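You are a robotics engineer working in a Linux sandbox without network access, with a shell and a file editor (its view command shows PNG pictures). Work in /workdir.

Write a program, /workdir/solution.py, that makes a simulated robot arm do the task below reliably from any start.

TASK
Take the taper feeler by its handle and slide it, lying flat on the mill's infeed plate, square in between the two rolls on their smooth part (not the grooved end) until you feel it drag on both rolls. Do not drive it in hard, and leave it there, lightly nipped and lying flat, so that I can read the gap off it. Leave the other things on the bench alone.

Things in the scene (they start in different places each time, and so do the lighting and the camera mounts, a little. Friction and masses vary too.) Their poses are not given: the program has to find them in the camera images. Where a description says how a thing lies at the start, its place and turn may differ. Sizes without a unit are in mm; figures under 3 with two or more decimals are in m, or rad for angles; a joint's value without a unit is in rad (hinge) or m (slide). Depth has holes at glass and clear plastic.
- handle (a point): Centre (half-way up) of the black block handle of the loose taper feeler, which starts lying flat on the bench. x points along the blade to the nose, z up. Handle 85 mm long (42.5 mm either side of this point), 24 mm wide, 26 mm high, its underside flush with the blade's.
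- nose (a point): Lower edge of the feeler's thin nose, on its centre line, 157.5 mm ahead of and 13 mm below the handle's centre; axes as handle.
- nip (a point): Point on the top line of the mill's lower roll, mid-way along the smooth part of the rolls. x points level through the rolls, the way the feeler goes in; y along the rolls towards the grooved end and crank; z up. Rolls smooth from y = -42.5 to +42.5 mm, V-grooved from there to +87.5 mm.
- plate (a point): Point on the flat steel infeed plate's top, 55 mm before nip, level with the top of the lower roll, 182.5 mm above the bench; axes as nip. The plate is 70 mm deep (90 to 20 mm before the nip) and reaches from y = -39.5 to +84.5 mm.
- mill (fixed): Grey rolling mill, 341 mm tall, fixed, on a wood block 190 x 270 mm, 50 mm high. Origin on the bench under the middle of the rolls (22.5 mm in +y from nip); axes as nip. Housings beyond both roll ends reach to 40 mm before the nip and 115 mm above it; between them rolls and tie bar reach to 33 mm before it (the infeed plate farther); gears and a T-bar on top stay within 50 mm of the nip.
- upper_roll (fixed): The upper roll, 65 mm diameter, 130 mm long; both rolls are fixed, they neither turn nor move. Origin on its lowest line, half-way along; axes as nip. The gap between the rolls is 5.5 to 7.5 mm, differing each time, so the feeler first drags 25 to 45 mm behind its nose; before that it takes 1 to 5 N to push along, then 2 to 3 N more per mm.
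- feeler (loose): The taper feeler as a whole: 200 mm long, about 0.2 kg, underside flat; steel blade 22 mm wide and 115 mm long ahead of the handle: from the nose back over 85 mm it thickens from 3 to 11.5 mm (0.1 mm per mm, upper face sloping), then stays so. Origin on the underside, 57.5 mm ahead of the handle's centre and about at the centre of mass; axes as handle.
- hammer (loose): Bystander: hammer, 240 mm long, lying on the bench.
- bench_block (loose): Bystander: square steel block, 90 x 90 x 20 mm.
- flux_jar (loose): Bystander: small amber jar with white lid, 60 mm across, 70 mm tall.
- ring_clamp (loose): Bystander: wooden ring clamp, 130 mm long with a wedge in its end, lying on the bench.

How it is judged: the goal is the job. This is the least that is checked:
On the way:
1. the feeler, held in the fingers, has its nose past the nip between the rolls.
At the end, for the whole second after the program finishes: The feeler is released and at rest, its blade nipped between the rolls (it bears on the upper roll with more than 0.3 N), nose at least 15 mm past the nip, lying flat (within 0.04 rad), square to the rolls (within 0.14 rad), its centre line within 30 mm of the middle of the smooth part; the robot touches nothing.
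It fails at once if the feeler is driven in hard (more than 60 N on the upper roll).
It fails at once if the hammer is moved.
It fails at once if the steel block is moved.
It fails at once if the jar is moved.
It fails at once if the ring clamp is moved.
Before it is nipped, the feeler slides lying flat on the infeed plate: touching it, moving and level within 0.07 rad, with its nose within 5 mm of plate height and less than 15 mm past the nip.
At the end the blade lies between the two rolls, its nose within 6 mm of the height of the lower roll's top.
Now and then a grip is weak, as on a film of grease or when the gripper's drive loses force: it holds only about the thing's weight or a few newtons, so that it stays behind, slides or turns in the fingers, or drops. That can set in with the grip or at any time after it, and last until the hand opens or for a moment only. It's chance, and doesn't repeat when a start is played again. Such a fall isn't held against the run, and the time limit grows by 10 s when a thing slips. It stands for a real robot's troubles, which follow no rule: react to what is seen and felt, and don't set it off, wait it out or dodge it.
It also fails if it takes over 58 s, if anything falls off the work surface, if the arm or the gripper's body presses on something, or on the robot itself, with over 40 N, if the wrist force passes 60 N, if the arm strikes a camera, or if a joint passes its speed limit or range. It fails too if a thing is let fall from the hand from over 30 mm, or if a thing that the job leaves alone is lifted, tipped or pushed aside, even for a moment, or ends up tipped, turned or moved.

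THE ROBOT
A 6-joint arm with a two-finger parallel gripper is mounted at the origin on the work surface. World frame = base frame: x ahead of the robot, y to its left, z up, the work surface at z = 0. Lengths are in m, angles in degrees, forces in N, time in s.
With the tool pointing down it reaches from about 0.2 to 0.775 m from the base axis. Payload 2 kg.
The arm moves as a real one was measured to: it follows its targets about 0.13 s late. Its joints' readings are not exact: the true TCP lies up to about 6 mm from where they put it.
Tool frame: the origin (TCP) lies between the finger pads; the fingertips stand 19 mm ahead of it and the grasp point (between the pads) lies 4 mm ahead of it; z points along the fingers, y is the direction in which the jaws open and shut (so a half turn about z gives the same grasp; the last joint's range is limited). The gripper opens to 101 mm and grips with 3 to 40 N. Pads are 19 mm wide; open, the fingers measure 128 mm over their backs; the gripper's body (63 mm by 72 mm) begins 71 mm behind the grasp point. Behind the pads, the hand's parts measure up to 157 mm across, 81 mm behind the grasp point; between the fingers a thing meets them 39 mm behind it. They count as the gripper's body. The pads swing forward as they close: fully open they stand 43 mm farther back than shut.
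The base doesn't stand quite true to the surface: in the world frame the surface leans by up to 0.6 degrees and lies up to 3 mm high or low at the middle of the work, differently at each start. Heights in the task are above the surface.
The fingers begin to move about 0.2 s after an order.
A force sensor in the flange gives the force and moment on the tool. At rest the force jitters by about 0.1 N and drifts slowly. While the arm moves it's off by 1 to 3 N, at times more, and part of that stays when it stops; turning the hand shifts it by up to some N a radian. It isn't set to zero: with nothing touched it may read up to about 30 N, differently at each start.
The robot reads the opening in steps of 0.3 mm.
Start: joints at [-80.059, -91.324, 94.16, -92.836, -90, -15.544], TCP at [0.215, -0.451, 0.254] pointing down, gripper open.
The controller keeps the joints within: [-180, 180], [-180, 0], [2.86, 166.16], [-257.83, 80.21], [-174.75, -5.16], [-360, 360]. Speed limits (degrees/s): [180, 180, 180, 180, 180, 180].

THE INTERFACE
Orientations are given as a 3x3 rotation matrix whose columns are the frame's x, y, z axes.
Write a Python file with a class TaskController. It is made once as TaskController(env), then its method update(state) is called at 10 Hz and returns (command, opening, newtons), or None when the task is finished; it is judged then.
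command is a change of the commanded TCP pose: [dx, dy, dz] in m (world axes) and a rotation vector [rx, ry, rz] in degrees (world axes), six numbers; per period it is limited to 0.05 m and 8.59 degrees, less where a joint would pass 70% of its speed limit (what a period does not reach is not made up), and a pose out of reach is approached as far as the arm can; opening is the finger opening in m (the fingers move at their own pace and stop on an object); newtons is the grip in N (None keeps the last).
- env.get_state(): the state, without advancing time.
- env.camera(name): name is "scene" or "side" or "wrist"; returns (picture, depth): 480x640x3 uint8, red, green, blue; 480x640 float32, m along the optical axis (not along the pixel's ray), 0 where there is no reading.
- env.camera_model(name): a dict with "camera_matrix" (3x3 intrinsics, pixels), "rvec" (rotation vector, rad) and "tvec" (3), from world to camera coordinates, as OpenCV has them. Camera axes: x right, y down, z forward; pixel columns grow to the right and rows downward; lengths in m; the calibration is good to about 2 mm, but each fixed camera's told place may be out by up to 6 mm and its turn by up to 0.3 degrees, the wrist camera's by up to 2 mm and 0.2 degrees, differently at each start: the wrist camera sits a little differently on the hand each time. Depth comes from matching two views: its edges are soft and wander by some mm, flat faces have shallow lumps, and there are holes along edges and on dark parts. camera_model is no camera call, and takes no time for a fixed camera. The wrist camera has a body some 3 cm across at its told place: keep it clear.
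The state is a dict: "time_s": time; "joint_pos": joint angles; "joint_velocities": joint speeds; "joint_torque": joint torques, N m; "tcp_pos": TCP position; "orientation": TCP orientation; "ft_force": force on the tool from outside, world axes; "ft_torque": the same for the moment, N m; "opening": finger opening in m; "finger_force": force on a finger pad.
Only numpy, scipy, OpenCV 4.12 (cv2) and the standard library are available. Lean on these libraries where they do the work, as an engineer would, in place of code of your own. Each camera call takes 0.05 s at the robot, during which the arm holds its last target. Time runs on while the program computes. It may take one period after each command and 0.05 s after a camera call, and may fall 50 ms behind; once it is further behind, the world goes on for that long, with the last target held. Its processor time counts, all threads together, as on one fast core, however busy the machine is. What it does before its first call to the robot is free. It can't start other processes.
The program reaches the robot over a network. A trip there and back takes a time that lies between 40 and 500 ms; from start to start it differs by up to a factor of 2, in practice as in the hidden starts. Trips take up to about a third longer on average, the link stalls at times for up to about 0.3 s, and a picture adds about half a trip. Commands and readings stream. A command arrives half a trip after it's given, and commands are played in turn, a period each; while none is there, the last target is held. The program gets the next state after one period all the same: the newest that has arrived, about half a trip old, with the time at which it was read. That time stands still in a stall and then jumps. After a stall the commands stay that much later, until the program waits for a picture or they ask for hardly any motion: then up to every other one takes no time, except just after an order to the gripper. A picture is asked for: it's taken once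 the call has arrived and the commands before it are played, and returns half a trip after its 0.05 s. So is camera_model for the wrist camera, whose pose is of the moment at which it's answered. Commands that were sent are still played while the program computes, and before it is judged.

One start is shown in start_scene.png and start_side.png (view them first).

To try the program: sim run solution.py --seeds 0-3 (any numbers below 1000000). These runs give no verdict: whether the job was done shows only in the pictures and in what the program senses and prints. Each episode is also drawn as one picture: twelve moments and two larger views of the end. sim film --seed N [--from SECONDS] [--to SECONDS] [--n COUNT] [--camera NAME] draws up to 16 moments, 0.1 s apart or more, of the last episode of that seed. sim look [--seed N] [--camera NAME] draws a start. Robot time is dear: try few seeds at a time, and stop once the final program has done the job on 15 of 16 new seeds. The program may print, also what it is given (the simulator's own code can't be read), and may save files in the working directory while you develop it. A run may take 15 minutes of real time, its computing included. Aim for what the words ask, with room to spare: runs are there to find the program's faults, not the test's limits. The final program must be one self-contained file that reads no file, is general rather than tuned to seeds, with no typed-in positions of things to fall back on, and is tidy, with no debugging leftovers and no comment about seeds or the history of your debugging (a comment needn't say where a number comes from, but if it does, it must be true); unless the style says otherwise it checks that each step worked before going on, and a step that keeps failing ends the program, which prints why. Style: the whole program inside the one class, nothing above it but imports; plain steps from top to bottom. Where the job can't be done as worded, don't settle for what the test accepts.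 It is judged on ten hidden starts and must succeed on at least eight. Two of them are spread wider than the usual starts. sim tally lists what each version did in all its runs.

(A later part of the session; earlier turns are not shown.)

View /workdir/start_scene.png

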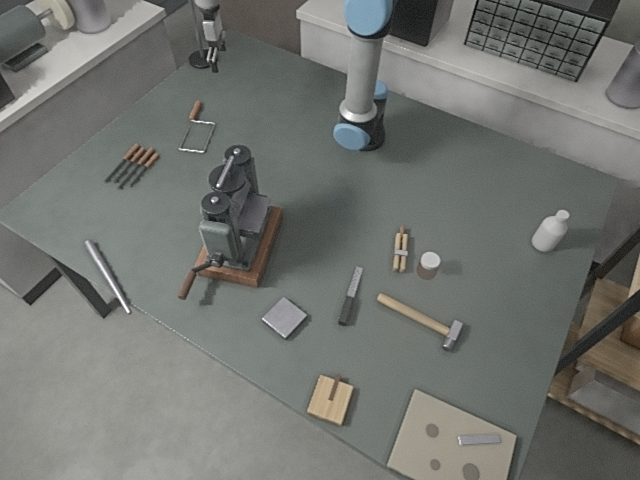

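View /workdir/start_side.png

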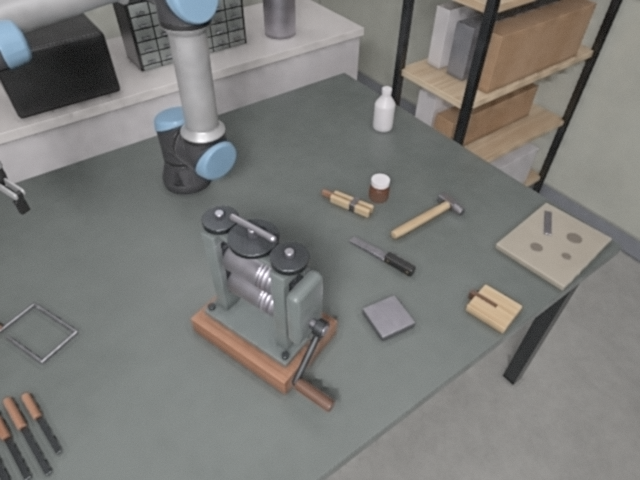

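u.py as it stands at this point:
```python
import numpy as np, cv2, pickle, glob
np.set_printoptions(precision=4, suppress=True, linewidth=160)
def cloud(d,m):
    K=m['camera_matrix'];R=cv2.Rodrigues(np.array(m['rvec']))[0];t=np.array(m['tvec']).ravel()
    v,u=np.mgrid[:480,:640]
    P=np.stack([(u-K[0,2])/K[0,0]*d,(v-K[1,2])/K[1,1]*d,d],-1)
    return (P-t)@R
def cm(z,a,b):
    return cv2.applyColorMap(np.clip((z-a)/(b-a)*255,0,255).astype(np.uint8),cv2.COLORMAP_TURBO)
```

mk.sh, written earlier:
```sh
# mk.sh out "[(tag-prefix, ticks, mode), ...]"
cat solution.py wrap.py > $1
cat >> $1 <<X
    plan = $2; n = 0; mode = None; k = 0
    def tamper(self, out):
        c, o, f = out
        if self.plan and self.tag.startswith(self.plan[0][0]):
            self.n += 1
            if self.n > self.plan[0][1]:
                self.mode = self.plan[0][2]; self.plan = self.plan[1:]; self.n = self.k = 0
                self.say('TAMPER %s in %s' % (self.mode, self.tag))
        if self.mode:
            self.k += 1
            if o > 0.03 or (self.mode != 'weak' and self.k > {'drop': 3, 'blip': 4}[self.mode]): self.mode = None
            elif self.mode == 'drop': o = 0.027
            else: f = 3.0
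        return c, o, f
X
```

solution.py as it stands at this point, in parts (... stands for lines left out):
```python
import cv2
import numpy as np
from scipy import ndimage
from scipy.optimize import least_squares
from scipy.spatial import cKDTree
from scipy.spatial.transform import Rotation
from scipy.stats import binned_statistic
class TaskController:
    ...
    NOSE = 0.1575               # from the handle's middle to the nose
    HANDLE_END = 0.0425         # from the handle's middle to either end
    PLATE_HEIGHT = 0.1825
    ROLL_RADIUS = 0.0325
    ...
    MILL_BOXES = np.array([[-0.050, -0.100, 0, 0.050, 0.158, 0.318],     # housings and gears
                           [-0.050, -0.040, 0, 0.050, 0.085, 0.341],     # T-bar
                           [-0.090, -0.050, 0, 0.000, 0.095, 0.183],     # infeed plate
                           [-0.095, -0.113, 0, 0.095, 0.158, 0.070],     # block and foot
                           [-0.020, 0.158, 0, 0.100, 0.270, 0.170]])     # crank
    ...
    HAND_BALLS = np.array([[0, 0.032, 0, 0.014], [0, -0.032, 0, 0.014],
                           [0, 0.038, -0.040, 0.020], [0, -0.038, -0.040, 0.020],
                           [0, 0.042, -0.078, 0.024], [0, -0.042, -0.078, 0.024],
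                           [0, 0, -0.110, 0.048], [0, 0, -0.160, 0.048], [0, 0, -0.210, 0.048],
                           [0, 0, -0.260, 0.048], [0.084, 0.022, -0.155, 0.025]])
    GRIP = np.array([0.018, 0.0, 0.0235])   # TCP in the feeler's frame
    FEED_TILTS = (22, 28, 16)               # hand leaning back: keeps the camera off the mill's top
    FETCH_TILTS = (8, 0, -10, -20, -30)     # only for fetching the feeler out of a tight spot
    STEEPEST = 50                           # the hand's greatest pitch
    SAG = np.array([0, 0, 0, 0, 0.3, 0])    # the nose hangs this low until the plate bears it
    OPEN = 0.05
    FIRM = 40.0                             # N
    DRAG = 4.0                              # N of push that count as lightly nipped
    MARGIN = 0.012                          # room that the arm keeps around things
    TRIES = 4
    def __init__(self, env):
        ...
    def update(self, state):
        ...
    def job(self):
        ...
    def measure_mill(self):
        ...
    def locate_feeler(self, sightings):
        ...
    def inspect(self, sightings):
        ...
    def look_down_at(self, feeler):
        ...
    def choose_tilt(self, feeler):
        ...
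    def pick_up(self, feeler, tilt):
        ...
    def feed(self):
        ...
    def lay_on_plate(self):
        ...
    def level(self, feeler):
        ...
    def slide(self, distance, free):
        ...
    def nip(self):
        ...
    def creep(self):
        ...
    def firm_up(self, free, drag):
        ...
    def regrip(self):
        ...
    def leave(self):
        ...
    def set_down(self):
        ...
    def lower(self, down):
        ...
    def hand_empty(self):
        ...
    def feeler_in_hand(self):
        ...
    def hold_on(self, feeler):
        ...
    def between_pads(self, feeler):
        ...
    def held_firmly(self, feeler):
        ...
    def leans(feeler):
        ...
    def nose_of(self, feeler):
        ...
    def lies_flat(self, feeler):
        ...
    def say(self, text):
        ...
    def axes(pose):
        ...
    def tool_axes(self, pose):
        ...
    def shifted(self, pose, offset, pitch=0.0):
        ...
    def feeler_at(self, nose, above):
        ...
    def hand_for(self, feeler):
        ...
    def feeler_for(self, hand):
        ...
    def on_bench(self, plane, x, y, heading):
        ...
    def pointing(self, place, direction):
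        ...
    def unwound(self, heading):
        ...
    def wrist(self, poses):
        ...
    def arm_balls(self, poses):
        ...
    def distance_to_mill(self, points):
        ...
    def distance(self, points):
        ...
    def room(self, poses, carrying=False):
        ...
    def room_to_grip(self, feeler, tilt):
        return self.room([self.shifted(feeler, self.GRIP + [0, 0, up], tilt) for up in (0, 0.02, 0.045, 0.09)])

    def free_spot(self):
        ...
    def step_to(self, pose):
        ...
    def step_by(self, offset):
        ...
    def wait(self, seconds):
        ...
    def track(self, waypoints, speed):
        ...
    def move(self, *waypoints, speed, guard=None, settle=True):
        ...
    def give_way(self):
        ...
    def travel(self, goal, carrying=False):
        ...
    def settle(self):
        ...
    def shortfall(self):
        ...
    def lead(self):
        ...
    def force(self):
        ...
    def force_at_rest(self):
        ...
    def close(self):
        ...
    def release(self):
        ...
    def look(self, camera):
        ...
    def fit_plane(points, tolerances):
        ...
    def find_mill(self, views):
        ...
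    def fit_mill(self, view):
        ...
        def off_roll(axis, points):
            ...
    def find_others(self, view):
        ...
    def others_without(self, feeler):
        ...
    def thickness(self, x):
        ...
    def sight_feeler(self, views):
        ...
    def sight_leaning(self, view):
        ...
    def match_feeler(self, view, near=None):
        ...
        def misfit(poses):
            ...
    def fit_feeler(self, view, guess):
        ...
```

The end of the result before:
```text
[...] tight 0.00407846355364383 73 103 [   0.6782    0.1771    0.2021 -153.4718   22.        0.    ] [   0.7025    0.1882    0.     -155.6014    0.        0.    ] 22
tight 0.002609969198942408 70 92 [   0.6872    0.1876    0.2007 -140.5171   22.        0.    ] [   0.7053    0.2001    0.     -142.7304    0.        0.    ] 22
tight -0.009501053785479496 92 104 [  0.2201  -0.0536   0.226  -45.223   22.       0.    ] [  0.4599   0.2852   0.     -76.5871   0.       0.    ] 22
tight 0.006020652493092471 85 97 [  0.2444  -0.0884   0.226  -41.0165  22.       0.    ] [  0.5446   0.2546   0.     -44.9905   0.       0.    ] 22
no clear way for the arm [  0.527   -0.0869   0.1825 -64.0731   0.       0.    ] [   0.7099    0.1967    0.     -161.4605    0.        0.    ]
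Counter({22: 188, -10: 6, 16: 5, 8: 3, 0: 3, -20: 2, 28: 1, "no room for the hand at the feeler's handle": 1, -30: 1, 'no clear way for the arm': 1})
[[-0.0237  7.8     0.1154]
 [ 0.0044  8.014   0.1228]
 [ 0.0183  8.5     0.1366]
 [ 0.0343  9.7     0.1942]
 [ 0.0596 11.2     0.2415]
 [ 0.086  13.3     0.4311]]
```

```bash
cd /workdir; python3 - <<'E'
s=open('solution.py').read()
a='''        return self.room([self.shifted(feeler, self.GRIP + [0, 0, up], tilt) for up in (0, 0.02, 0.045, 0.09)])
'''
assert a in s
s=s.replace(a,'''        """The least room on the way down to the handle and up again to the height of the plate."""
        poses = [self.shifted(feeler, self.GRIP + [0, 0, up], tilt) for up in (0, 0.02, 0.045, 0.09)]
        return self.room(poses + [poses[2] + [0, 0, 0.16, 0, 0, 0]])
''')
open('solution.py','w').write(s)
E
OMP_NUM_THREADS=1 python3 c9.py | tail -12; python3 - <<'E'
import numpy as np,pickle
from solution import TaskController as T
from scipy.spatial import cKDTree
t=T.__new__(T);t.mill=np.r_[.5,-.1,.18,-60,0,0];t.others=cKDTree(np.zeros((1,3)))
v=dict(picture=np.zeros((480,640,3),np.uint8),points=np.zeros((480,640,3)),height=np.zeros((480,640)),bench=np.zeros(3),project=np.eye(3,4)+.1)
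print(t.match_feeler(v),t.sight_leaning(v),t.fit_feeler(v,t.mill),t.fit_mill(v))
E
sed -n 1,420p solution.py; wc solution.py; awk 'length>120' solution.py
```

```text
tight -0.023705094675490285 93 105 [  0.2083  -0.0235   0.226  -38.4489  22.       0.    ] [ 0.4199  0.3768  0.     17.8142  0.      0.    ] 22
no room for the hand at the feeler's handle [  0.5204   0.0155   0.1825 -77.7425   0.       0.    ] [  0.4405   0.4807   0.     -85.4042   0.       0.    ]
tight -0.009501053785479496 92 104 [  0.2201  -0.0536   0.226  -45.223   22.       0.    ] [  0.4599   0.2852   0.     -76.5871   0.       0.    ] 22
tight 0.006020652493092471 85 97 [  0.2444  -0.0884   0.226  -41.0165  22.       0.    ] [  0.5446   0.2546   0.     -44.9905   0.       0.    ] 22
Counter({22: 182, 16: 10, -10: 6, 8: 4, 0: 3, -20: 2, 28: 1, "no room for the hand at the feeler's handle": 1, -30: 1})
[[-0.0237  7.8     0.115 ]
 [ 0.0126  8.016   0.1193]
 [ 0.019   8.5     0.1296]
 [ 0.0348  9.7     0.1776]
 [ 0.0595 11.2     0.2285]
 [ 0.086  13.3     0.3392]]
[] [] None None
import cv2
import numpy as np
from scipy import ndimage
from scipy.optimize import least_squares
from scipy.spatial import cKDTree
from scipy.spatial.transform import Rotation
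from scipy.stats import binned_statistic


class TaskController:
    """Slides the taper feeler flat into the mill's rolls until it drags, and leaves it there.

    A pose is [x, y, z, heading, pitch, roll] in m and degrees, pitch positive nose up. The hand's
    pose is its TCP's, with pitch 0 pointing down and the wrist camera on the heading's side. The
    feeler's pose is that of the middle of its handle's underside. The mill's pose is the nip's.
    """

    NOSE = 0.1575               # from the handle's middle to the nose
    HANDLE_END = 0.0425         # from the handle's middle to either end
    PLATE_HEIGHT = 0.1825
    ROLL_RADIUS = 0.0325
    # The mill as boxes (low corner, high corner) about the point on the bench under the nip.
    MILL_BOXES = np.array([[-0.050, -0.100, 0, 0.050, 0.158, 0.318],     # housings and gears
                           [-0.050, -0.040, 0, 0.050, 0.085, 0.341],     # T-bar
                           [-0.090, -0.050, 0, 0.000, 0.095, 0.183],     # infeed plate
                           [-0.095, -0.113, 0, 0.095, 0.158, 0.070],     # block and foot
                           [-0.020, 0.158, 0, 0.100, 0.270, 0.170]])     # crank
    # The part-open hand as balls (centre in the tool frame, radius); the last one is the camera.
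    HAND_BALLS = np.array([[0, 0.032, 0, 0.014], [0, -0.032, 0, 0.014],
                           [0, 0.038, -0.040, 0.020], [0, -0.038, -0.040, 0.020],
                           [0, 0.042, -0.078, 0.024], [0, -0.042, -0.078, 0.024],
                           [0, 0, -0.110, 0.048], [0, 0, -0.160, 0.048], [0, 0, -0.210, 0.048],
                           [0, 0, -0.260, 0.048], [0.084, 0.022, -0.155, 0.025]])

    GRIP = np.array([0.018, 0.0, 0.0235])   # TCP in the feeler's frame
    FEED_TILTS = (22, 28, 16)               # hand leaning back: keeps the camera off the mill's top
    FETCH_TILTS = (8, 0, -10, -20, -30)     # only for fetching the feeler out of a tight spot
    STEEPEST = 50                           # the hand's greatest pitch
    SAG = np.array([0, 0, 0, 0, 0.3, 0])    # the nose hangs this low until the plate bears it
    OPEN = 0.05
    FIRM = 40.0                             # N
    DRAG = 4.0                              # N of push that count as lightly nipped
    MARGIN = 0.012                          # room that the arm keeps around things
    TRIES = 4

    def __init__(self, env):
        self.env = env
        self.state = env.get_state()
        side = self.state["orientation"][:, 0]
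        self.pose = np.r_[self.state["tcp_pos"], np.degrees(np.arctan2(side[1], side[0])), 0, 0]
        self.opening, self.newtons = self.OPEN, self.FIRM
        self.mill = None        # pose of the nip
        self.bench = None       # plane z = a x + b y + c
        self.others = None      # tree of points on the things to leave alone
        self.hold = None        # TCP in the feeler's frame and the hand's tilt against the feeler
        self.steps = self.job()

    def update(self, state):
        self.state = state
        try:
            return next(self.steps), self.opening, self.newtons
        except StopIteration:
            return None
        except RuntimeError as why:
            print("Gave up:", why)
            return None

    # ---------------------------------------------------------------- the job

    def job(self):
        views = [self.look("scene"), self.look("side")]
        self.mill = self.find_mill(views)
        self.others = self.find_others(views[0])
        sightings = self.sight_feeler(views)
        yield from self.measure_mill()
        feeler = yield from self.locate_feeler(sightings)
        self.others = self.others_without(feeler)
        for _ in range(self.TRIES):
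            tilt = self.choose_tilt(feeler)
            if not (yield from self.pick_up(feeler, tilt)):
                self.say("the feeler did not come up with the hand; gripping it anew")
                sightings = [feeler]
            elif tilt in self.FETCH_TILTS:
                self.say("fetching the feeler out to where it can be gripped for feeding")
                sightings = yield from self.set_down()
            elif not (yield from self.feed()):
                self.say("the feeler slipped on the way; starting again from the bench")
                sightings = yield from self.set_down()
            else:
                yield from self.nip()
                yield from self.leave()
                return
            feeler = yield from self.locate_feeler(sightings)
        raise RuntimeError("the feeler kept slipping out of the grip")

    def measure_mill(self):
        """Measures the plate and the upper roll from close by."""
        for _ in range(2):
            yield from self.travel(self.shifted(self.mill, [-0.15, 0, 0.09], self.FEED_TILTS[0]))
            view = self.look("wrist")
            mill = self.fit_mill(view)
            if mill is not None:
                self.mill, self.bench = mill, view["bench"]
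                return
            self.mill = self.find_mill([self.look("scene"), self.look("side")])
        raise RuntimeError("could not make out the infeed plate and the upper roll")

    def locate_feeler(self, sightings):
        """The feeler's pose: at one of the sightings, or else wherever all cameras now show it."""
        feeler = yield from self.inspect(sightings)
        if feeler is None:
            yield from self.travel(self.shifted(self.mill, [-0.24, 0, 0.16], self.FEED_TILTS[0]))
            views = [self.look(camera) for camera in ("wrist", "scene", "side")]
            feeler = yield from self.inspect(self.sight_leaning(views[0]) + self.sight_feeler(views))
        if feeler is None:
            raise RuntimeError("cannot find the feeler lying face up")
        return feeler

    def inspect(self, sightings):
        """Looks at the sightings from close by until one proves to be the feeler on the bench."""
        for guess in sightings[:3]:
            for _ in range(2):
                view = yield from self.look_down_at(guess)
                if not self.leans(guess):
                    matches = self.match_feeler(view, near=guess[:2])
                    if not matches:
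                        break
                    guess = matches[0][1]
                feeler = self.fit_feeler(view, guess)
                if feeler is not None:
                    heel = self.shifted(feeler, [-self.HANDLE_END, 0, 0])
                    if abs(heel[2] - view["bench"] @ [heel[0], heel[1], 1]) < 0.006:
                        return feeler
                if not self.leans(guess):
                    guess[3] = self.unwound(self.pose[3] + 180)     # the hand may be hiding the blade
        return None

    def look_down_at(self, feeler):
        ahead = 0.06 if self.leans(feeler) else 0.01
        poses = [self.shifted(feeler, [ahead, 0, height], min(tilt, self.STEEPEST - feeler[4]))
                 for height in np.arange(0.15, 0.42, 0.04) for tilt in (self.FEED_TILTS[0], 5)]
        yield from self.travel(max(poses, key=lambda pose: min(self.room([pose]), 2 * self.MARGIN)))
        return self.look("wrist")

    def choose_tilt(self, feeler):
        """The first tilt of the hand with room to come down on the handle, else the roomiest."""
        tilts = [tilt for tilt in self.FEED_TILTS + self.FETCH_TILTS if feeler[4] + tilt <= self.STEEPEST]
        rooms = [self.room_to_grip(feeler, tilt) for tilt in tilts]
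        if not tilts or max(rooms) < 0:
            raise RuntimeError("no room for the hand at the feeler's handle")
        return next(tilt for tilt, room in zip(tilts, rooms) if room >= min(self.MARGIN, max(rooms)))

    def pick_up(self, feeler, tilt):
        """Grips the handle and lifts it a little. If the feeler does not follow, lets go again."""
        self.hold = np.r_[self.GRIP, tilt]
        grip = self.hand_for(feeler)
        above = self.hand_for(self.shifted(feeler, [0, 0, 0.045]))
        yield from self.travel(above)
        if (yield from self.move(grip, speed=0.08, guard=15)):
            yield from self.close()
            off_support = self.axes(feeler)[:, 2] * [0.08, 0.08, 0] if self.leans(feeler) else np.zeros(3)
            yield from self.move(grip + np.r_[off_support + [0, 0, 0.015], 0, 0, 0], speed=0.1)
            lifted = self.feeler_in_hand()
            if self.held_firmly(lifted):
                self.hold = self.hold_on(lifted)
                return True
            if lifted is not None and not self.hand_empty():
                # Only as far down as the handle has come up: it may have slid in the fingers.
                back = feeler[:3] + [0, 0, 0.003] - lifted[:3]
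                yield from self.move(self.pose + np.r_[back[:2], min(back[2], 0), 0, 0, 0], speed=0.03, guard=8)
            yield from self.release()
        yield from self.move(above, speed=0.15, settle=False)
        return False

    def feed(self):
        """Carries the feeler to the mill, lays it on the plate and slides its nose past the nip."""
        ready = self.feeler_at(-0.135, 0.02)
        yield from self.travel(self.hand_for(ready), carrying=True)
        feeler = self.feeler_in_hand()
        if not self.held_firmly(feeler):
            return False
        self.hold = self.hold_on(feeler)
        free = yield from self.lay_on_plate()
        for _ in range(5):
            feeler = self.feeler_in_hand()
            if feeler is None:
                break
            nose = self.nose_of(feeler)[0]
            if nose > 0.01 and self.lies_flat(feeler):
                return True
            if self.between_pads(feeler):
                self.hold = self.hold_on(feeler)
                if not self.lies_flat(feeler):
                    yield from self.level(feeler)
            elif nose > -0.01:      # the upper roll keeps it from tipping off the plate
                yield from self.regrip()
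            else:
                break
            yield from self.slide(0.016 - self.nose_of(self.feeler_for(self.pose))[0], free)
        yield from self.move(self.hand_for(ready), speed=0.12, settle=False)
        return False

    def lay_on_plate(self):
        """Lowers the blade until the plate is felt. Returns the force read with the blade free."""
        over = [self.hand_for(self.feeler_at(-0.045, above) - self.SAG) for above in (0.008, 0.002)]
        yield from self.move(*over, speed=0.1, guard=8)
        free = yield from self.force_at_rest()
        for _ in range(18):
            if self.force()[2] - free[2] > 0.8:
                break
            yield self.step_by([0, 0, -0.00025])
        yield from self.wait(0.2)
        return free

    def level(self, feeler):
        """Lays a feeler that has sunk or turned in the fingers flat on the plate again."""
        yield from self.move(self.hand_for(self.feeler_at(self.nose_of(feeler)[0] - 0.003, 0)), speed=0.03)

    def slide(self, distance, free):
        """Slides the feeler on, bearing lightly on the plate. Stops early if it meets anything."""
        count = max(1, round(distance / 0.0022))
        lifted = 0.0
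        for _ in range(count):
            push, _, bearing = (self.force() - free) * [-1, 1, 1]
            if push > 4 or self.hand_empty():
                yield from self.give_way()
                return
            lift = np.clip(lifted + 0.00004 * (bearing - 1.5), -0.001, 0.0015) - lifted
            lifted += lift
            yield self.step_by([distance / count, 0, lift])
        yield from self.settle()

    def nip(self):
        """Creeps on until the rolls drag, and lets go. The push must be felt to end with the grip."""
        for _ in range(self.TRIES):
            if (yield from self.creep()):
                pushing = yield from self.force_at_rest()
                yield from self.release()
                drag = (yield from self.force_at_rest())[0] - pushing[0]
                if drag > 0.7 * self.DRAG:
                    self.say(f"the rolls drag with {drag:.1f} N")
                    return
            self.say("no steady drag from the rolls yet; gripping anew")
            yield from self.regrip()
        raise RuntimeError("never felt the rolls drag on the feeler")

    def creep(self):
        """Pushes slowly, stretch by stretch, until the drag is enough. False if the feeler slips."""
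        free = (yield from self.force_at_rest())[0]
        slack = self.lead()
        drag = 0.0
        for _ in range(10):
            for _ in range(30):
                if free - self.force()[0] > drag + 1.2:
                    drag = yield from self.firm_up(free, drag)
                    break
                # Motion that is ordered but not yet felt stays small, however slow the link is.
                yield self.step_by([np.clip(0.0012 + slack - self.lead(), 0, 0.0004), 0, 0])
            feeler = self.feeler_in_hand()
            if feeler is None or not self.lies_flat(feeler) or not self.between_pads(feeler):
                return False
            if drag > self.DRAG:
                return True
            if self.hold_on(feeler)[0] > self.hold[0] + 0.003:
                return False
            if self.nose_of(feeler)[0] > 0.052:
                raise RuntimeError("the feeler went in too far without dragging")
        return False

    def firm_up(self, free, drag):
        """Small steps while each raises the drag, which the plate's friction does not. Returns it."""
        for _ in range(5):
            yield from self.wait(0.2)
            before, drag = drag, free - (yield from self.force_at_rest())[0]
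            if drag > self.DRAG or drag < before + 0.5:
                break
            yield self.step_by([np.clip((self.DRAG + 1 - drag) / 5000, 0.0003, 0.0005), 0, 0])
        return drag

    def regrip(self):
        """Lets the feeler lie on the plate by itself and takes a fresh grip."""
        yield from self.release()
        feeler = self.feeler_in_hand()
        if feeler is None:
            raise RuntimeError("lost sight of the feeler on the plate")
        flat = self.lies_flat(feeler)
        feeler[3:] = self.mill[3], self.mill[4] if flat else feeler[4], self.mill[5]
        self.hold = np.r_[self.GRIP[0], self.hold_on(feeler)[1], self.GRIP[2], self.FEED_TILTS[0]]
        yield from self.move(self.hand_for(feeler), speed=0.05, guard=10)
        free = self.force()
        yield from self.close()
        if flat:    # the pads press down as they close
            yield self.step_by([0, 0, np.clip((self.force()[2] - free[2]) / 10000, 0, 0.0005)])
            yield from self.wait(0.3)
        else:
            yield from self.level(feeler)

    def leave(self):
        """Backs the hand away and checks how the feeler was left."""
        guess = self.feeler_for(self.pose)
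        yield from self.move(self.pose + np.r_[self.axes(self.mill) @ [-0.025, 0, 0.05], 0, 0, 0], speed=0.12)
        feeler = self.fit_feeler(self.look("wrist"), guess)
        if feeler is None:
            raise RuntimeError("cannot see the feeler in the mill after letting go")
        depth, side, _ = self.nose_of(feeler)
        skew = feeler[3] - self.mill[3]
        found = (f"nose {depth * 1000:.1f} mm past the nip and {side * 1000:.1f} mm off the middle, "
                 f"skew {skew:.1f} deg, pitch {feeler[4] - self.mill[4]:.1f} deg")
        if depth < 0.018 or abs(side) > 0.02 or abs(skew) > 5 or not self.lies_flat(feeler):
            raise RuntimeError("the feeler does not lie as it should: " + found)
        self.say("done: " + found)

    def set_down(self):
        """Lays the feeler, if it is still held, on a free spot. Returns where to look for it."""
        sightings = []
        if not self.hand_empty():
            spot = self.free_spot()
            down = self.shifted(spot, self.GRIP + [0, 0, 0.002], self.hold[3])
            yield from self.travel(np.r_[down[:2], max(self.pose[2], 0.19), down[3:]], carrying=True)
            if (yield from self.lower(down)):
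                sightings = [spot]
        yield from self.release()
        yield from self.move(self.pose + [0, 0, 0.045, 0, 0, 0], speed=0.15, settle=False)
        return sightings

    def lower(self, down):
        """Brings the feeler down, turning it flat about its nose if it droops. False if it falls."""
        feeler = self.feeler_in_hand()
        droop = np.radians(60 if feeler is None else max(0, -feeler[4]))
        sunk = 0.01 if feeler is None else np.clip(self.hold_on(feeler)[2] - self.GRIP[2], 0, 0.015)
        angles = np.linspace(droop, 0, 7)
        arc = (self.NOSE - self.GRIP[0]) * np.c_[1 - np.cos(angles), 0 * angles, np.sin(angles)] + [0, 0, sunk]
        arc = down + np.c_[arc @ self.axes(down * [1, 1, 1, 1, 0, 0]).T, np.zeros((7, 3))]
        free = self.force()
        for waypoints, speed in (([arc[0] + [0, 0, 0.015, 0, 0, 0]], 0.2), (arc, 0.07)):
            for pose in self.track(waypoints, speed):
                force = np.linalg.norm(self.force() - free)
                if self.hand_empty() or force > 25:
                    yield from self.give_way()
                    return not self.hand_empty()
                if force > 7:       # a firm grip resists the turning
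                    self.newtons = 10.0
                yield self.step_to(pose)
        yield from self.wait(0.3)
        return True

    # ---------------------------------------------------------------- checks

    def hand_empty(self):
        return self.state["opening"] < 0.015

    def feeler_in_hand(self):
        return self.fit_feeler(self.look("wrist"), self.feeler_for(self.pose))

    def hold_on(self, feeler):
        tcp = (self.state["tcp_pos"] - feeler[:3]) @ self.axes(feeler)
        return np.r_[tcp, self.pose[4] - feeler[4]]

    def between_pads(self, feeler):
        """Whether the handle is still held so that it can be pushed into the mill."""
        along, _, up, tilt = self.hold_on(feeler)
        return 0.02 < self.state["opening"] < 0.028 and 0 < along < 0.032 and 0.02 < up < 0.034 and 12 < tilt < 38

    def held_firmly(self, feeler):
        """Whether the fingers press as they should and the feeler has stayed put in them."""
        return (feeler is not None and self.state["finger_force"] > 0.5 * self.FIRM
                and 0.02 < self.state["opening"] < 0.028
                and np.all(np.abs(self.hold_on(feeler) - self.hold) < [0.008, 0.008, 0.004, 3]))

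    @staticmethod
    def leans(feeler):
        return abs(feeler[4]) > 3

    def nose_of(self, feeler):
        """The nose in the mill's frame."""
        return (self.shifted(feeler, [self.NOSE, 0, 0])[:3] - self.mill[:3]) @ self.axes(self.mill)

    def lies_flat(self, feeler):
        return abs(feeler[4] - self.mill[4]) < 1.2 and abs(self.nose_of(feeler)[2]) < 0.002

    def say(self, text):
        print(f"{self.state['time_s']:5.1f} s: {text}")

    # ---------------------------------------------------------------- poses and room

    @staticmethod
    def axes(pose):
        angles = np.asarray(pose)[..., [3, 5, 4]] * [1, 1, -1]
        return Rotation.from_euler("ZXY", angles, degrees=True).as_matrix()

    def tool_axes(self, pose):
        return self.axes(pose) * [1, -1, -1]

    def shifted(self, pose, offset, pitch=0.0):
        return pose + np.r_[self.axes(pose) @ offset, 0, pitch, 0]

    def feeler_at(self, nose, above):
        """The feeler square to the rolls, its nose so far past the nip and so far above the plate."""
        return self.shifted(self.mill, [nose - self.NOSE, 0, above])

    def hand_for(self, feeler):
        return self.shifted(feeler, self.hold[:3], self.hold[3])

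    def feeler_for(self, hand):
        return self.shifted(hand - [0, 0, 0, 0, self.hold[3], 0], -self.hold[:3])

    def on_bench(self, plane, x, y, heading):
        return np.r_[x, y, plane @ [x, y, 1], self.unwound(heading), 0, 0]

    def pointing(self, place, direction):
        """A pose with its x along the given unit vector and its y level."""
        heading, pitch = np.degrees([np.arctan2(direction[1], direction[0]), np.arcsin(direction[2])])
        return np.r_[place, self.unwound(heading), pitch, 0]

    def unwound(self, heading):
        """The same heading within half a turn of the mill's, which keeps the last joint in range."""
        return self.mill[3] + (heading - self.mill[3] + 180) % 360 - 180

    def wrist(self, poses):
        """The centre of the last wrist joint and the base joint's angle in rad (a UR5e's lengths)."""
  808  4960 42504 solution.py
```

```bash
cd /workdir; python3 - <<'E'
s=open('solution.py').read()
def rep(a,b):
    global s
    assert s.count(a)==1,a
    s=s.replace(a,b)
rep('''        """The same heading within half a turn of the mill's, which keeps the last joint in range."""
        return self.mill[3] + (heading - self.mill[3] + 180) % 360 - 180
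''','''        """The same heading, close to the hand's but never so far round as to wind up the last joint."""
        middle = self.mill[3] + np.clip(self.pose[3] - self.mill[3], -25, 25)
        return middle + (heading - middle + 180) % 360 - 180
''')
rep("(0.008, 0.002)]","(0.018, 0.002)]")
open('solution.py','w').write(s)
E
sim run solution.py --seeds 100-107
```

```text
seed 100: ran (34.63 s, 0.32 s of it while the program computed)
  peaks (forces smoothed over 0.04 s; joint_speed as a share of its limit): {'wrist_N': 5.85, 'joint_speed': 0.46}
  printed:
     31.9 s: the rolls drag with 5.1 N
     33.3 s: done: nose 39.2 mm past the nip and 0.6 mm off the middle, skew 0.4 deg, pitch 0.1 deg
seed 101: ran (44.92 s, 0.38 s of it while the program computed)
  peaks (forces smoothed over 0.04 s; joint_speed as a share of its limit): {'wrist_N': 6.99, 'joint_speed': 0.46}
  printed:
     11.1 s: fetching the feeler out to where it can be gripped for feeding
     42.2 s: the rolls drag with 5.6 N
     43.6 s: done: nose 40.9 mm past the nip and -0.6 mm off the middle, skew 0.5 deg, pitch 0.0 deg
seed 102: ran (47.15 s, 0.62 s of it while the program computed)
  peaks (forces smoothed over 0.04 s; joint_speed as a share of its limit): {'wrist_N': 5.93, 'joint_speed': 0.47}
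  printed:
     12.9 s: fetching the feeler out to where it can be gripped for feeding
     44.4 s: the rolls drag with 5.1 N
     45.8 s: done: nose 41.2 mm past the nip and -0.6 mm off the middle, skew 0.7 deg, pitch -0.0 deg
seed 103: ran (27.3 s, 0.18 s of it while the program computed)
  peaks (forces smoothed over 0.04 s; joint_speed as a share of its limit): {'wrist_N': 5.78, 'joint_speed': 0.28}
  printed:
     24.6 s: the rolls drag with 4.3 N
     26.0 s: done: nose 29.9 mm past the nip and -1.4 mm off the middle, skew 0.7 deg, pitch 0.0 deg
seed 104: ran (30.76 s, 0.28 s of it while the program computed)
  peaks (forces smoothed over 0.04 s; joint_speed as a share of its limit): {'wrist_N': 5.77, 'joint_speed': 0.44}
  printed:
     28.0 s: the rolls drag with 4.9 N
     29.4 s: done: nose 37.8 mm past the nip and -2.6 mm off the middle, skew -0.2 deg, pitch -0.1 deg
seed 105: ran (30.17 s, 0.22 s of it while the program computed)
  peaks (forces smoothed over 0.04 s; joint_speed as a share of its limit): {'wrist_N': 4.92, 'joint_speed': 0.42}
  printed:
     27.5 s: the rolls drag with 4.3 N
     28.9 s: done: nose 40.4 mm past the nip and 1.2 mm off the middle, skew 1.0 deg, pitch -0.1 deg
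seed 106: ran (29.9 s, 0.09 s of it while the program computed)
  peaks (forces smoothed over 0.04 s; joint_speed as a share of its limit): {'wrist_N': 5.19, 'joint_speed': 0.5}
  printed:
     27.0 s: the rolls drag with 4.8 N
     28.6 s: done: nose 29.8 mm past the nip and 0.6 mm off the middle, skew 0.5 deg, pitch 0.1 deg
seed 107: ran (42.09 s, 0.25 s of it while the program computed)
  peaks (forces smoothed over 0.04 s; joint_speed as a share of its limit): {'wrist_N': 5.91, 'joint_speed': 0.51}
  printed:
     11.2 s: fetching the feeler out to where it can be gripped for feeding
     39.4 s: the rolls drag with 5.2 N
     40.8 s: done: nose 31.4 mm past the nip and 0.8 mm off the middle, skew 0.4 deg, pitch -0.1 deg
seed 100 drawn, picture: /workdir/pics/film_33_100.png
seed 101 drawn, picture: /workdir/pics/film_33_101.png
seed 102 drawn, picture: /workdir/pics/film_33_102.png
seed 103 drawn, picture: /workdir/pics/film_33_103.png
seed 104 drawn, picture: /workdir/pics/film_33_104.png
seed 105 drawn, picture: /workdir/pics/film_33_105.png
seed 106 drawn, picture: /workdir/pics/film_33_106.png
seed 107 drawn, picture: /workdir/pics/film_33_107.png
8 run
```

```bash
cd /workdir; python3 -c "
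import cv2,numpy as np
I=[cv2.imread(f'pics/film_33_{s}.png') for s in (101,102,107)]
cv2.imwrite('m.png',np.vstack([cv2.resize(i[:450],None,fx=1.4,fy=1.4) for i in I]))"; sim tally | tail -3
```

View /workdir/m.png

```text
version 14, d6.py: 1 runs, on seeds 19; peak wrist force 8 N, highest fall 0 mm, largest shift of a thing to be left alone 0 mm
version 15, d7.py: 1 runs, on seeds 8; peak wrist force 7 N, highest fall 0 mm, largest shift of a thing to be left alone 0 mm
version 16, solution.py as it stands: 8 runs, on seeds 100-107; peak wrist force 7 N, highest fall 0 mm, largest shift of a thing to be left alone 0 mm
```

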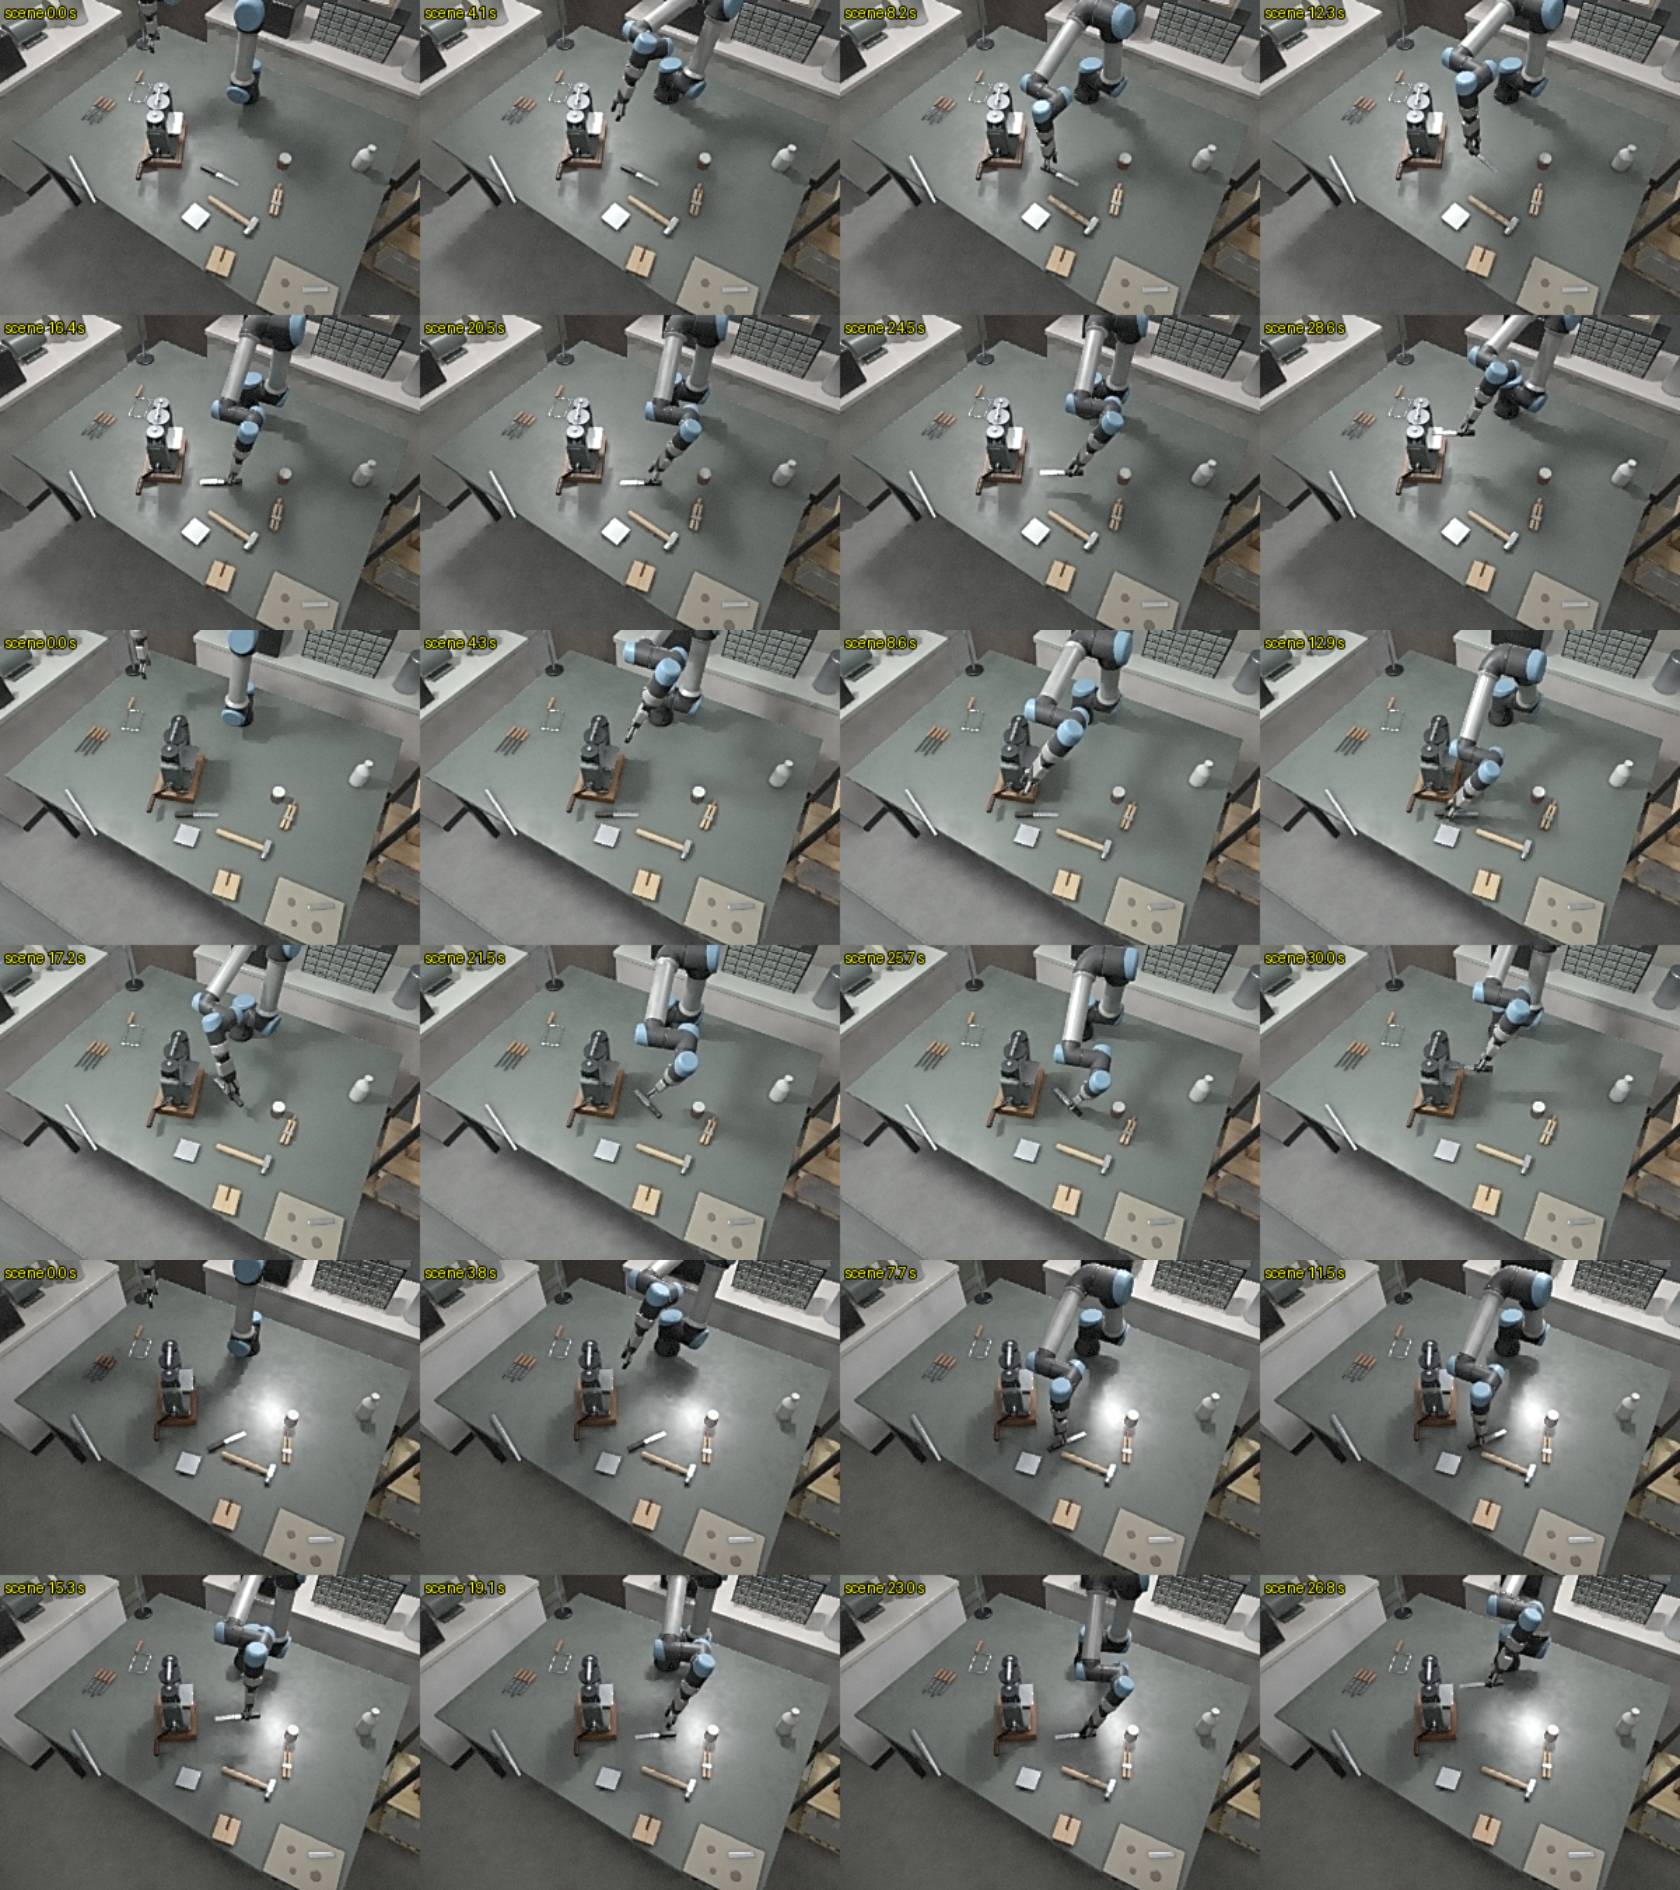

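```bash
cd /workdir; sim run solution.py --seeds 108-115; sim tally | tail -1
```

```text
seed 108: ran (32.35 s, 0.34 s of it while the program computed)
  peaks (forces smoothed over 0.04 s; joint_speed as a share of its limit): {'wrist_N': 5.97, 'joint_speed': 0.42}
  printed:
     29.7 s: the rolls drag with 4.6 N
     31.0 s: done: nose 32.1 mm past the nip and 0.0 mm off the middle, skew 0.3 deg, pitch 0.0 deg
seed 109: ran (27.98 s, 0.39 s of it while the program computed)
  peaks (forces smoothed over 0.04 s; joint_speed as a share of its limit): {'wrist_N': 7.25, 'joint_speed': 0.53}
  printed:
     25.3 s: the rolls drag with 5.8 N
     26.7 s: done: nose 26.7 mm past the nip and 1.6 mm off the middle, skew 1.0 deg, pitch 0.1 deg
seed 110: ran (26.49 s, 0.41 s of it while the program computed)
  peaks (forces smoothed over 0.04 s; joint_speed as a share of its limit): {'wrist_N': 5.05, 'joint_speed': 0.53}
  printed:
     23.8 s: the rolls drag with 4.6 N
     25.1 s: done: nose 24.1 mm past the nip and -0.8 mm off the middle, skew 0.5 deg, pitch -0.0 deg
seed 111: ran (33.3 s, 0.17 s of it while the program computed)
  peaks (forces smoothed over 0.04 s; joint_speed as a share of its limit): {'wrist_N': 7.65, 'joint_speed': 0.53}
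  printed:
     30.6 s: the rolls drag with 6.2 N
     32.0 s: done: nose 40.4 mm past the nip and 0.6 mm off the middle, skew 0.9 deg, pitch -0.0 deg
seed 112: ran (32.12 s, 0.24 s of it while the program computed)
  peaks (forces smoothed over 0.04 s; joint_speed as a share of its limit): {'wrist_N': 5.67, 'joint_speed': 0.48}
  printed:
     29.3 s: the rolls drag with 4.9 N
     30.8 s: done: nose 39.5 mm past the nip and 0.7 mm off the middle, skew 0.9 deg, pitch 0.0 deg
seed 113: ran (27.72 s, 0.25 s of it while the program computed)
  peaks (forces smoothed over 0.04 s; joint_speed as a share of its limit): {'wrist_N': 5.29, 'joint_speed': 0.49}
  printed:
     25.0 s: the rolls drag with 4.6 N
     26.4 s: done: nose 32.8 mm past the nip and 1.4 mm off the middle, skew 0.9 deg, pitch 0.1 deg
seed 114: ran (27.82 s, 0.17 s of it while the program computed)
  peaks (forces smoothed over 0.04 s; joint_speed as a share of its limit): {'wrist_N': 6.44, 'joint_speed': 0.53}
  printed:
     24.9 s: the rolls drag with 5.0 N
     26.5 s: done: nose 32.9 mm past the nip and 1.1 mm off the middle, skew 0.6 deg, pitch -0.0 deg
seed 115: ran (31.36 s, 0.27 s of it while the program computed)
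  peaks (forces smoothed over 0.04 s; joint_speed as a share of its limit): {'wrist_N': 6.28, 'joint_speed': 0.55}
  printed:
     28.7 s: the rolls drag with 5.6 N
     30.0 s: done: nose 36.2 mm past the nip and 0.4 mm off the middle, skew 0.3 deg, pitch -0.0 deg
seed 108 drawn, picture: /workdir/pics/film_41_108.png
seed 109 drawn, picture: /workdir/pics/film_41_109.png
seed 110 drawn, picture: /workdir/pics/film_41_110.png
seed 111 drawn, picture: /workdir/pics/film_41_111.png
seed 112 drawn, picture: /workdir/pics/film_41_112.png
seed 113 drawn, picture: /workdir/pics/film_41_113.png
seed 114 drawn, picture: /workdir/pics/film_41_114.png
seed 115 drawn, picture: /workdir/pics/film_41_115.png
8 run
version 16, solution.py as it stands: 16 runs, on seeds 100-115; peak wrist force 8 N, highest fall 0 mm, largest shift of a thing to be left alone 0 mm
```

```bash
cd /workdir; python3 -c "
import cv2,numpy as np
I=[cv2.resize(cv2.imread(f'pics/film_{33 if s<108 else 41}_{s}.png')[675:,:600],(400,300)) for s in range(100,116)]
cv2.imwrite('m.png',np.vstack([np.hstack(I[i:i+4]) for i in range(0,16,4)]))"
cat > c10.py <<'E'
from u import *
from solution import TaskController as T
for sunk in (0,.004):
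    t=T.__new__(T);t.mill=np.r_[.55,-.1,.185,-65,.3,.4];t.hold=np.r_[t.GRIP,22];t.opening,t.newtons=0,40
    F=t.feeler_at(.016,0);t.pose=t.hand_for(F);F[2]-=sunk;F[4]+=sunk*500
    M=t.axes(t.mill);weak=True;op=.0227;t.feeler_in_hand=lambda:F.copy()
    def st(k,push): return dict(time_s=k/10,tcp_pos=t.pose[:3].copy(),orientation=t.tool_axes(t.pose),joint_velocities=np.zeros(6),ft_force=-M[:,0]*push,opening=op,finger_force=36)
    t.state=st(0,0);t.steps=t.nip()
    for k in range(600):
        p=t.pose.copy();o=t.update(t.state)
        if o is None:break
        op=.05 if o[1]>.03 else .0227
        if op>.03: weak=False
        if op<.03:
            nose=t.nose_of(F)[0]
            if not(weak and nose>.0303): F=F+(t.pose-p)
        t.state=st(k,0 if op>.03 else min(2.0 if weak else 99,max(0,t.nose_of(F)[0]-.03)*4000))
    print(sunk,k,t.nose_of(F),F[3:]-t.mill[3:],t.hold)
E
python3 c10.py; grep -nE "seed|debug|open\(|pickle" solution.py; rm -f d[1-7].py dev.py exp.py probe.py core.py c[0-9]*.py pv.py lg.py pull.py wrap.py mk.sh u.py t.png; rm -rf data __pycache__; ls; sim tally
```

View /workdir/m.png

```text
  7.9 s: no steady drag from the rolls yet; gripping anew
 12.3 s: the rolls drag with 6.4 N
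0 124 [ 0.0316 -0.     -0.    ] [0. 0. 0.] [ 0.018  -0.      0.0235 22.    ]
  3.2 s: no steady drag from the rolls yet; gripping anew
  8.1 s: the rolls drag with 4.1 N
0.004 82 [ 0.031  -0.     -0.0006] [ 0. -0.  0.] [ 0.018   0.      0.0235 22.    ]
m.png
pics
solution.py
start_scene.png
start_side.png
versions 1-4: 11 runs
version 5, d2.py: 2 runs, on seeds 11-12; peak wrist force 64 N, highest fall 161 mm, largest shift of a thing to be left alone 0 mm
version 6, d3.py: 1 runs, on seeds 13; peak wrist force 8 N, highest fall 0 mm, largest shift of a thing to be left alone 0 mm
version 7, d4.py: 1 runs, on seeds 14; peak wrist force 13 N, highest fall 0 mm, largest shift of a thing to be left alone 0 mm
version 8, d1.py: 1 runs, on seeds 15; peak wrist force 18 N, highest fall 1 mm, largest shift of a thing to be left alone 0 mm
version 9, d2.py: 1 runs, on seeds 11; peak wrist force 7 N, highest fall 51 mm, largest shift of a thing to be left alone 0 mm
version 10, d3.py: 1 runs, on seeds 13; peak wrist force 12 N, highest fall 0 mm, largest shift of a thing to be left alone 0 mm
version 11, d4.py: 2 runs, on seeds 16-17; peak wrist force 61 N, highest fall 42 mm, largest shift of a thing to be left alone 0 mm
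version 12, d4.py: 2 runs, on seeds 16-17; peak wrist force 6 N, highest fall 57 mm, largest shift of a thing to be left alone 0 mm
version 13, d5.py: 1 runs, on seeds 18; peak wrist force 6 N, highest fall 3 mm, largest shift of a thing to be left alone 0 mm
version 14, d6.py: 1 runs, on seeds 19; peak wrist force 8 N, highest fall 0 mm, largest shift of a thing to be left alone 0 mm
version 15, d7.py: 1 runs, on seeds 8; peak wrist force 7 N, highest fall 0 mm, largest shift of a thing to be left alone 0 mm
version 16, solution.py as it stands: 16 runs, on seeds 100-115; peak wrist force 8 N, highest fall 0 mm, largest shift of a thing to be left alone 0 mm
```

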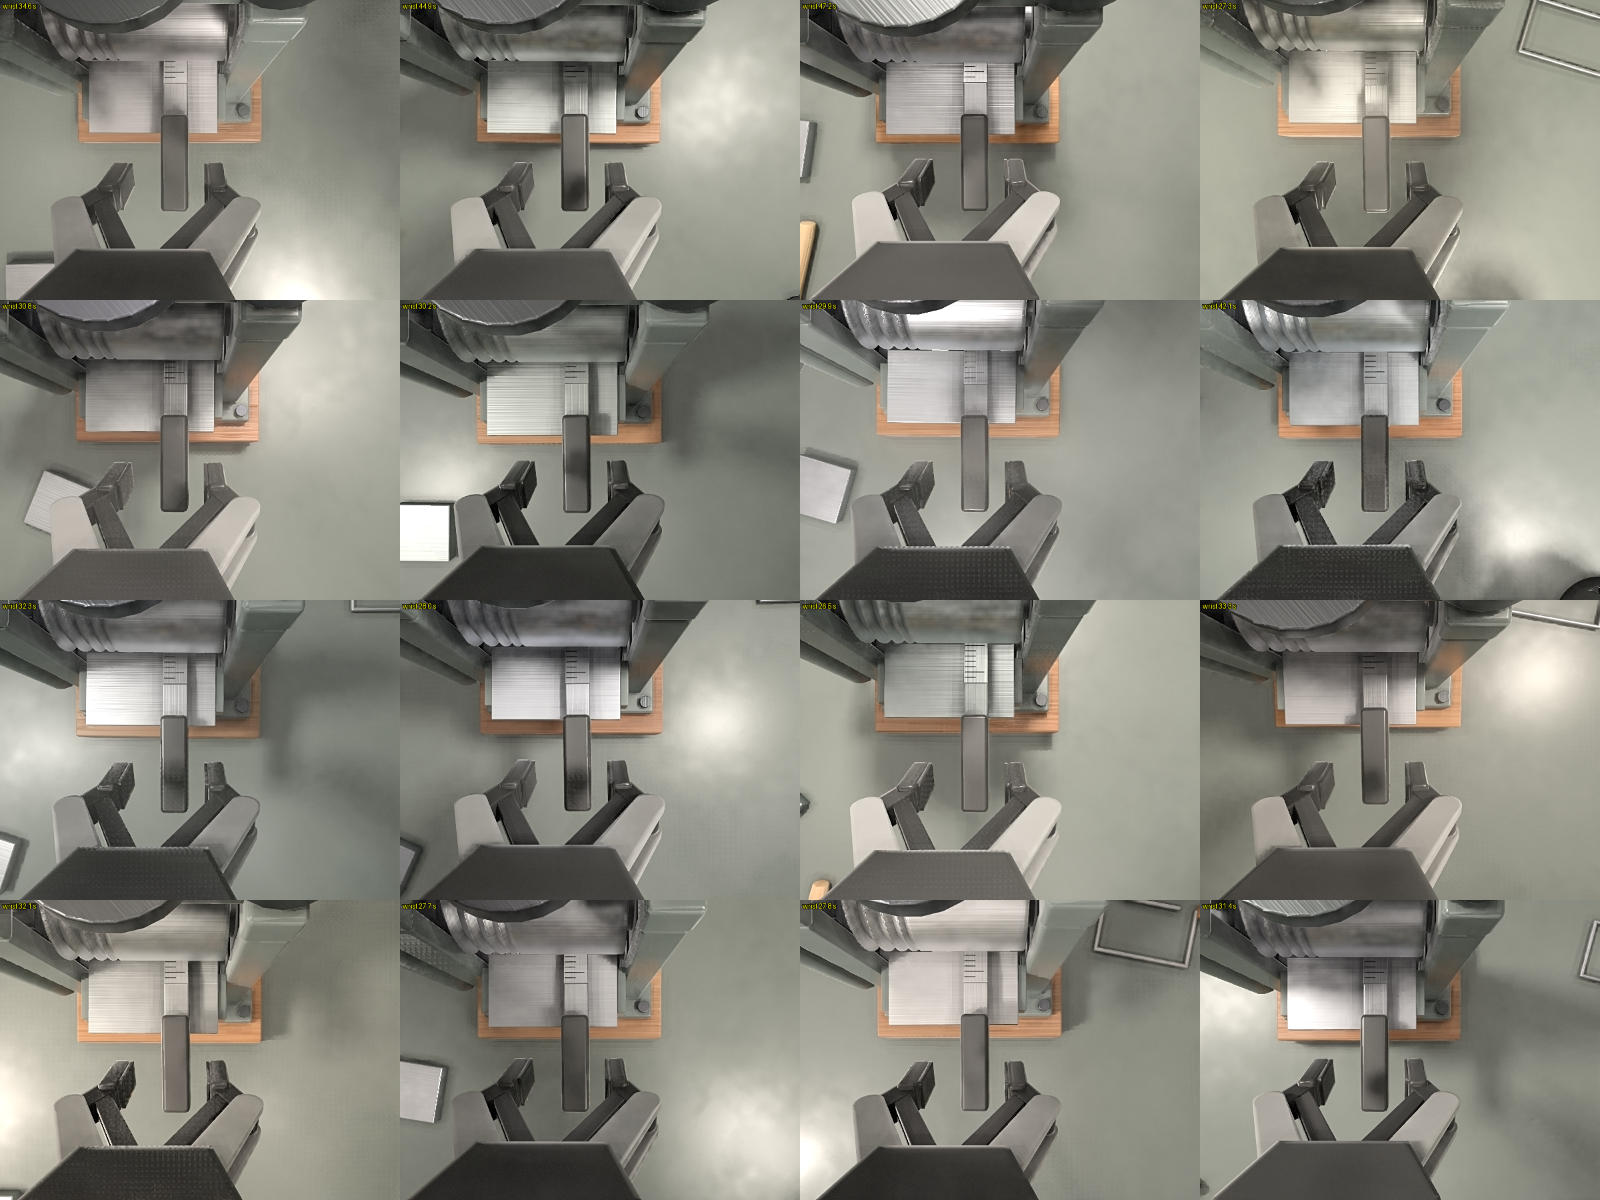

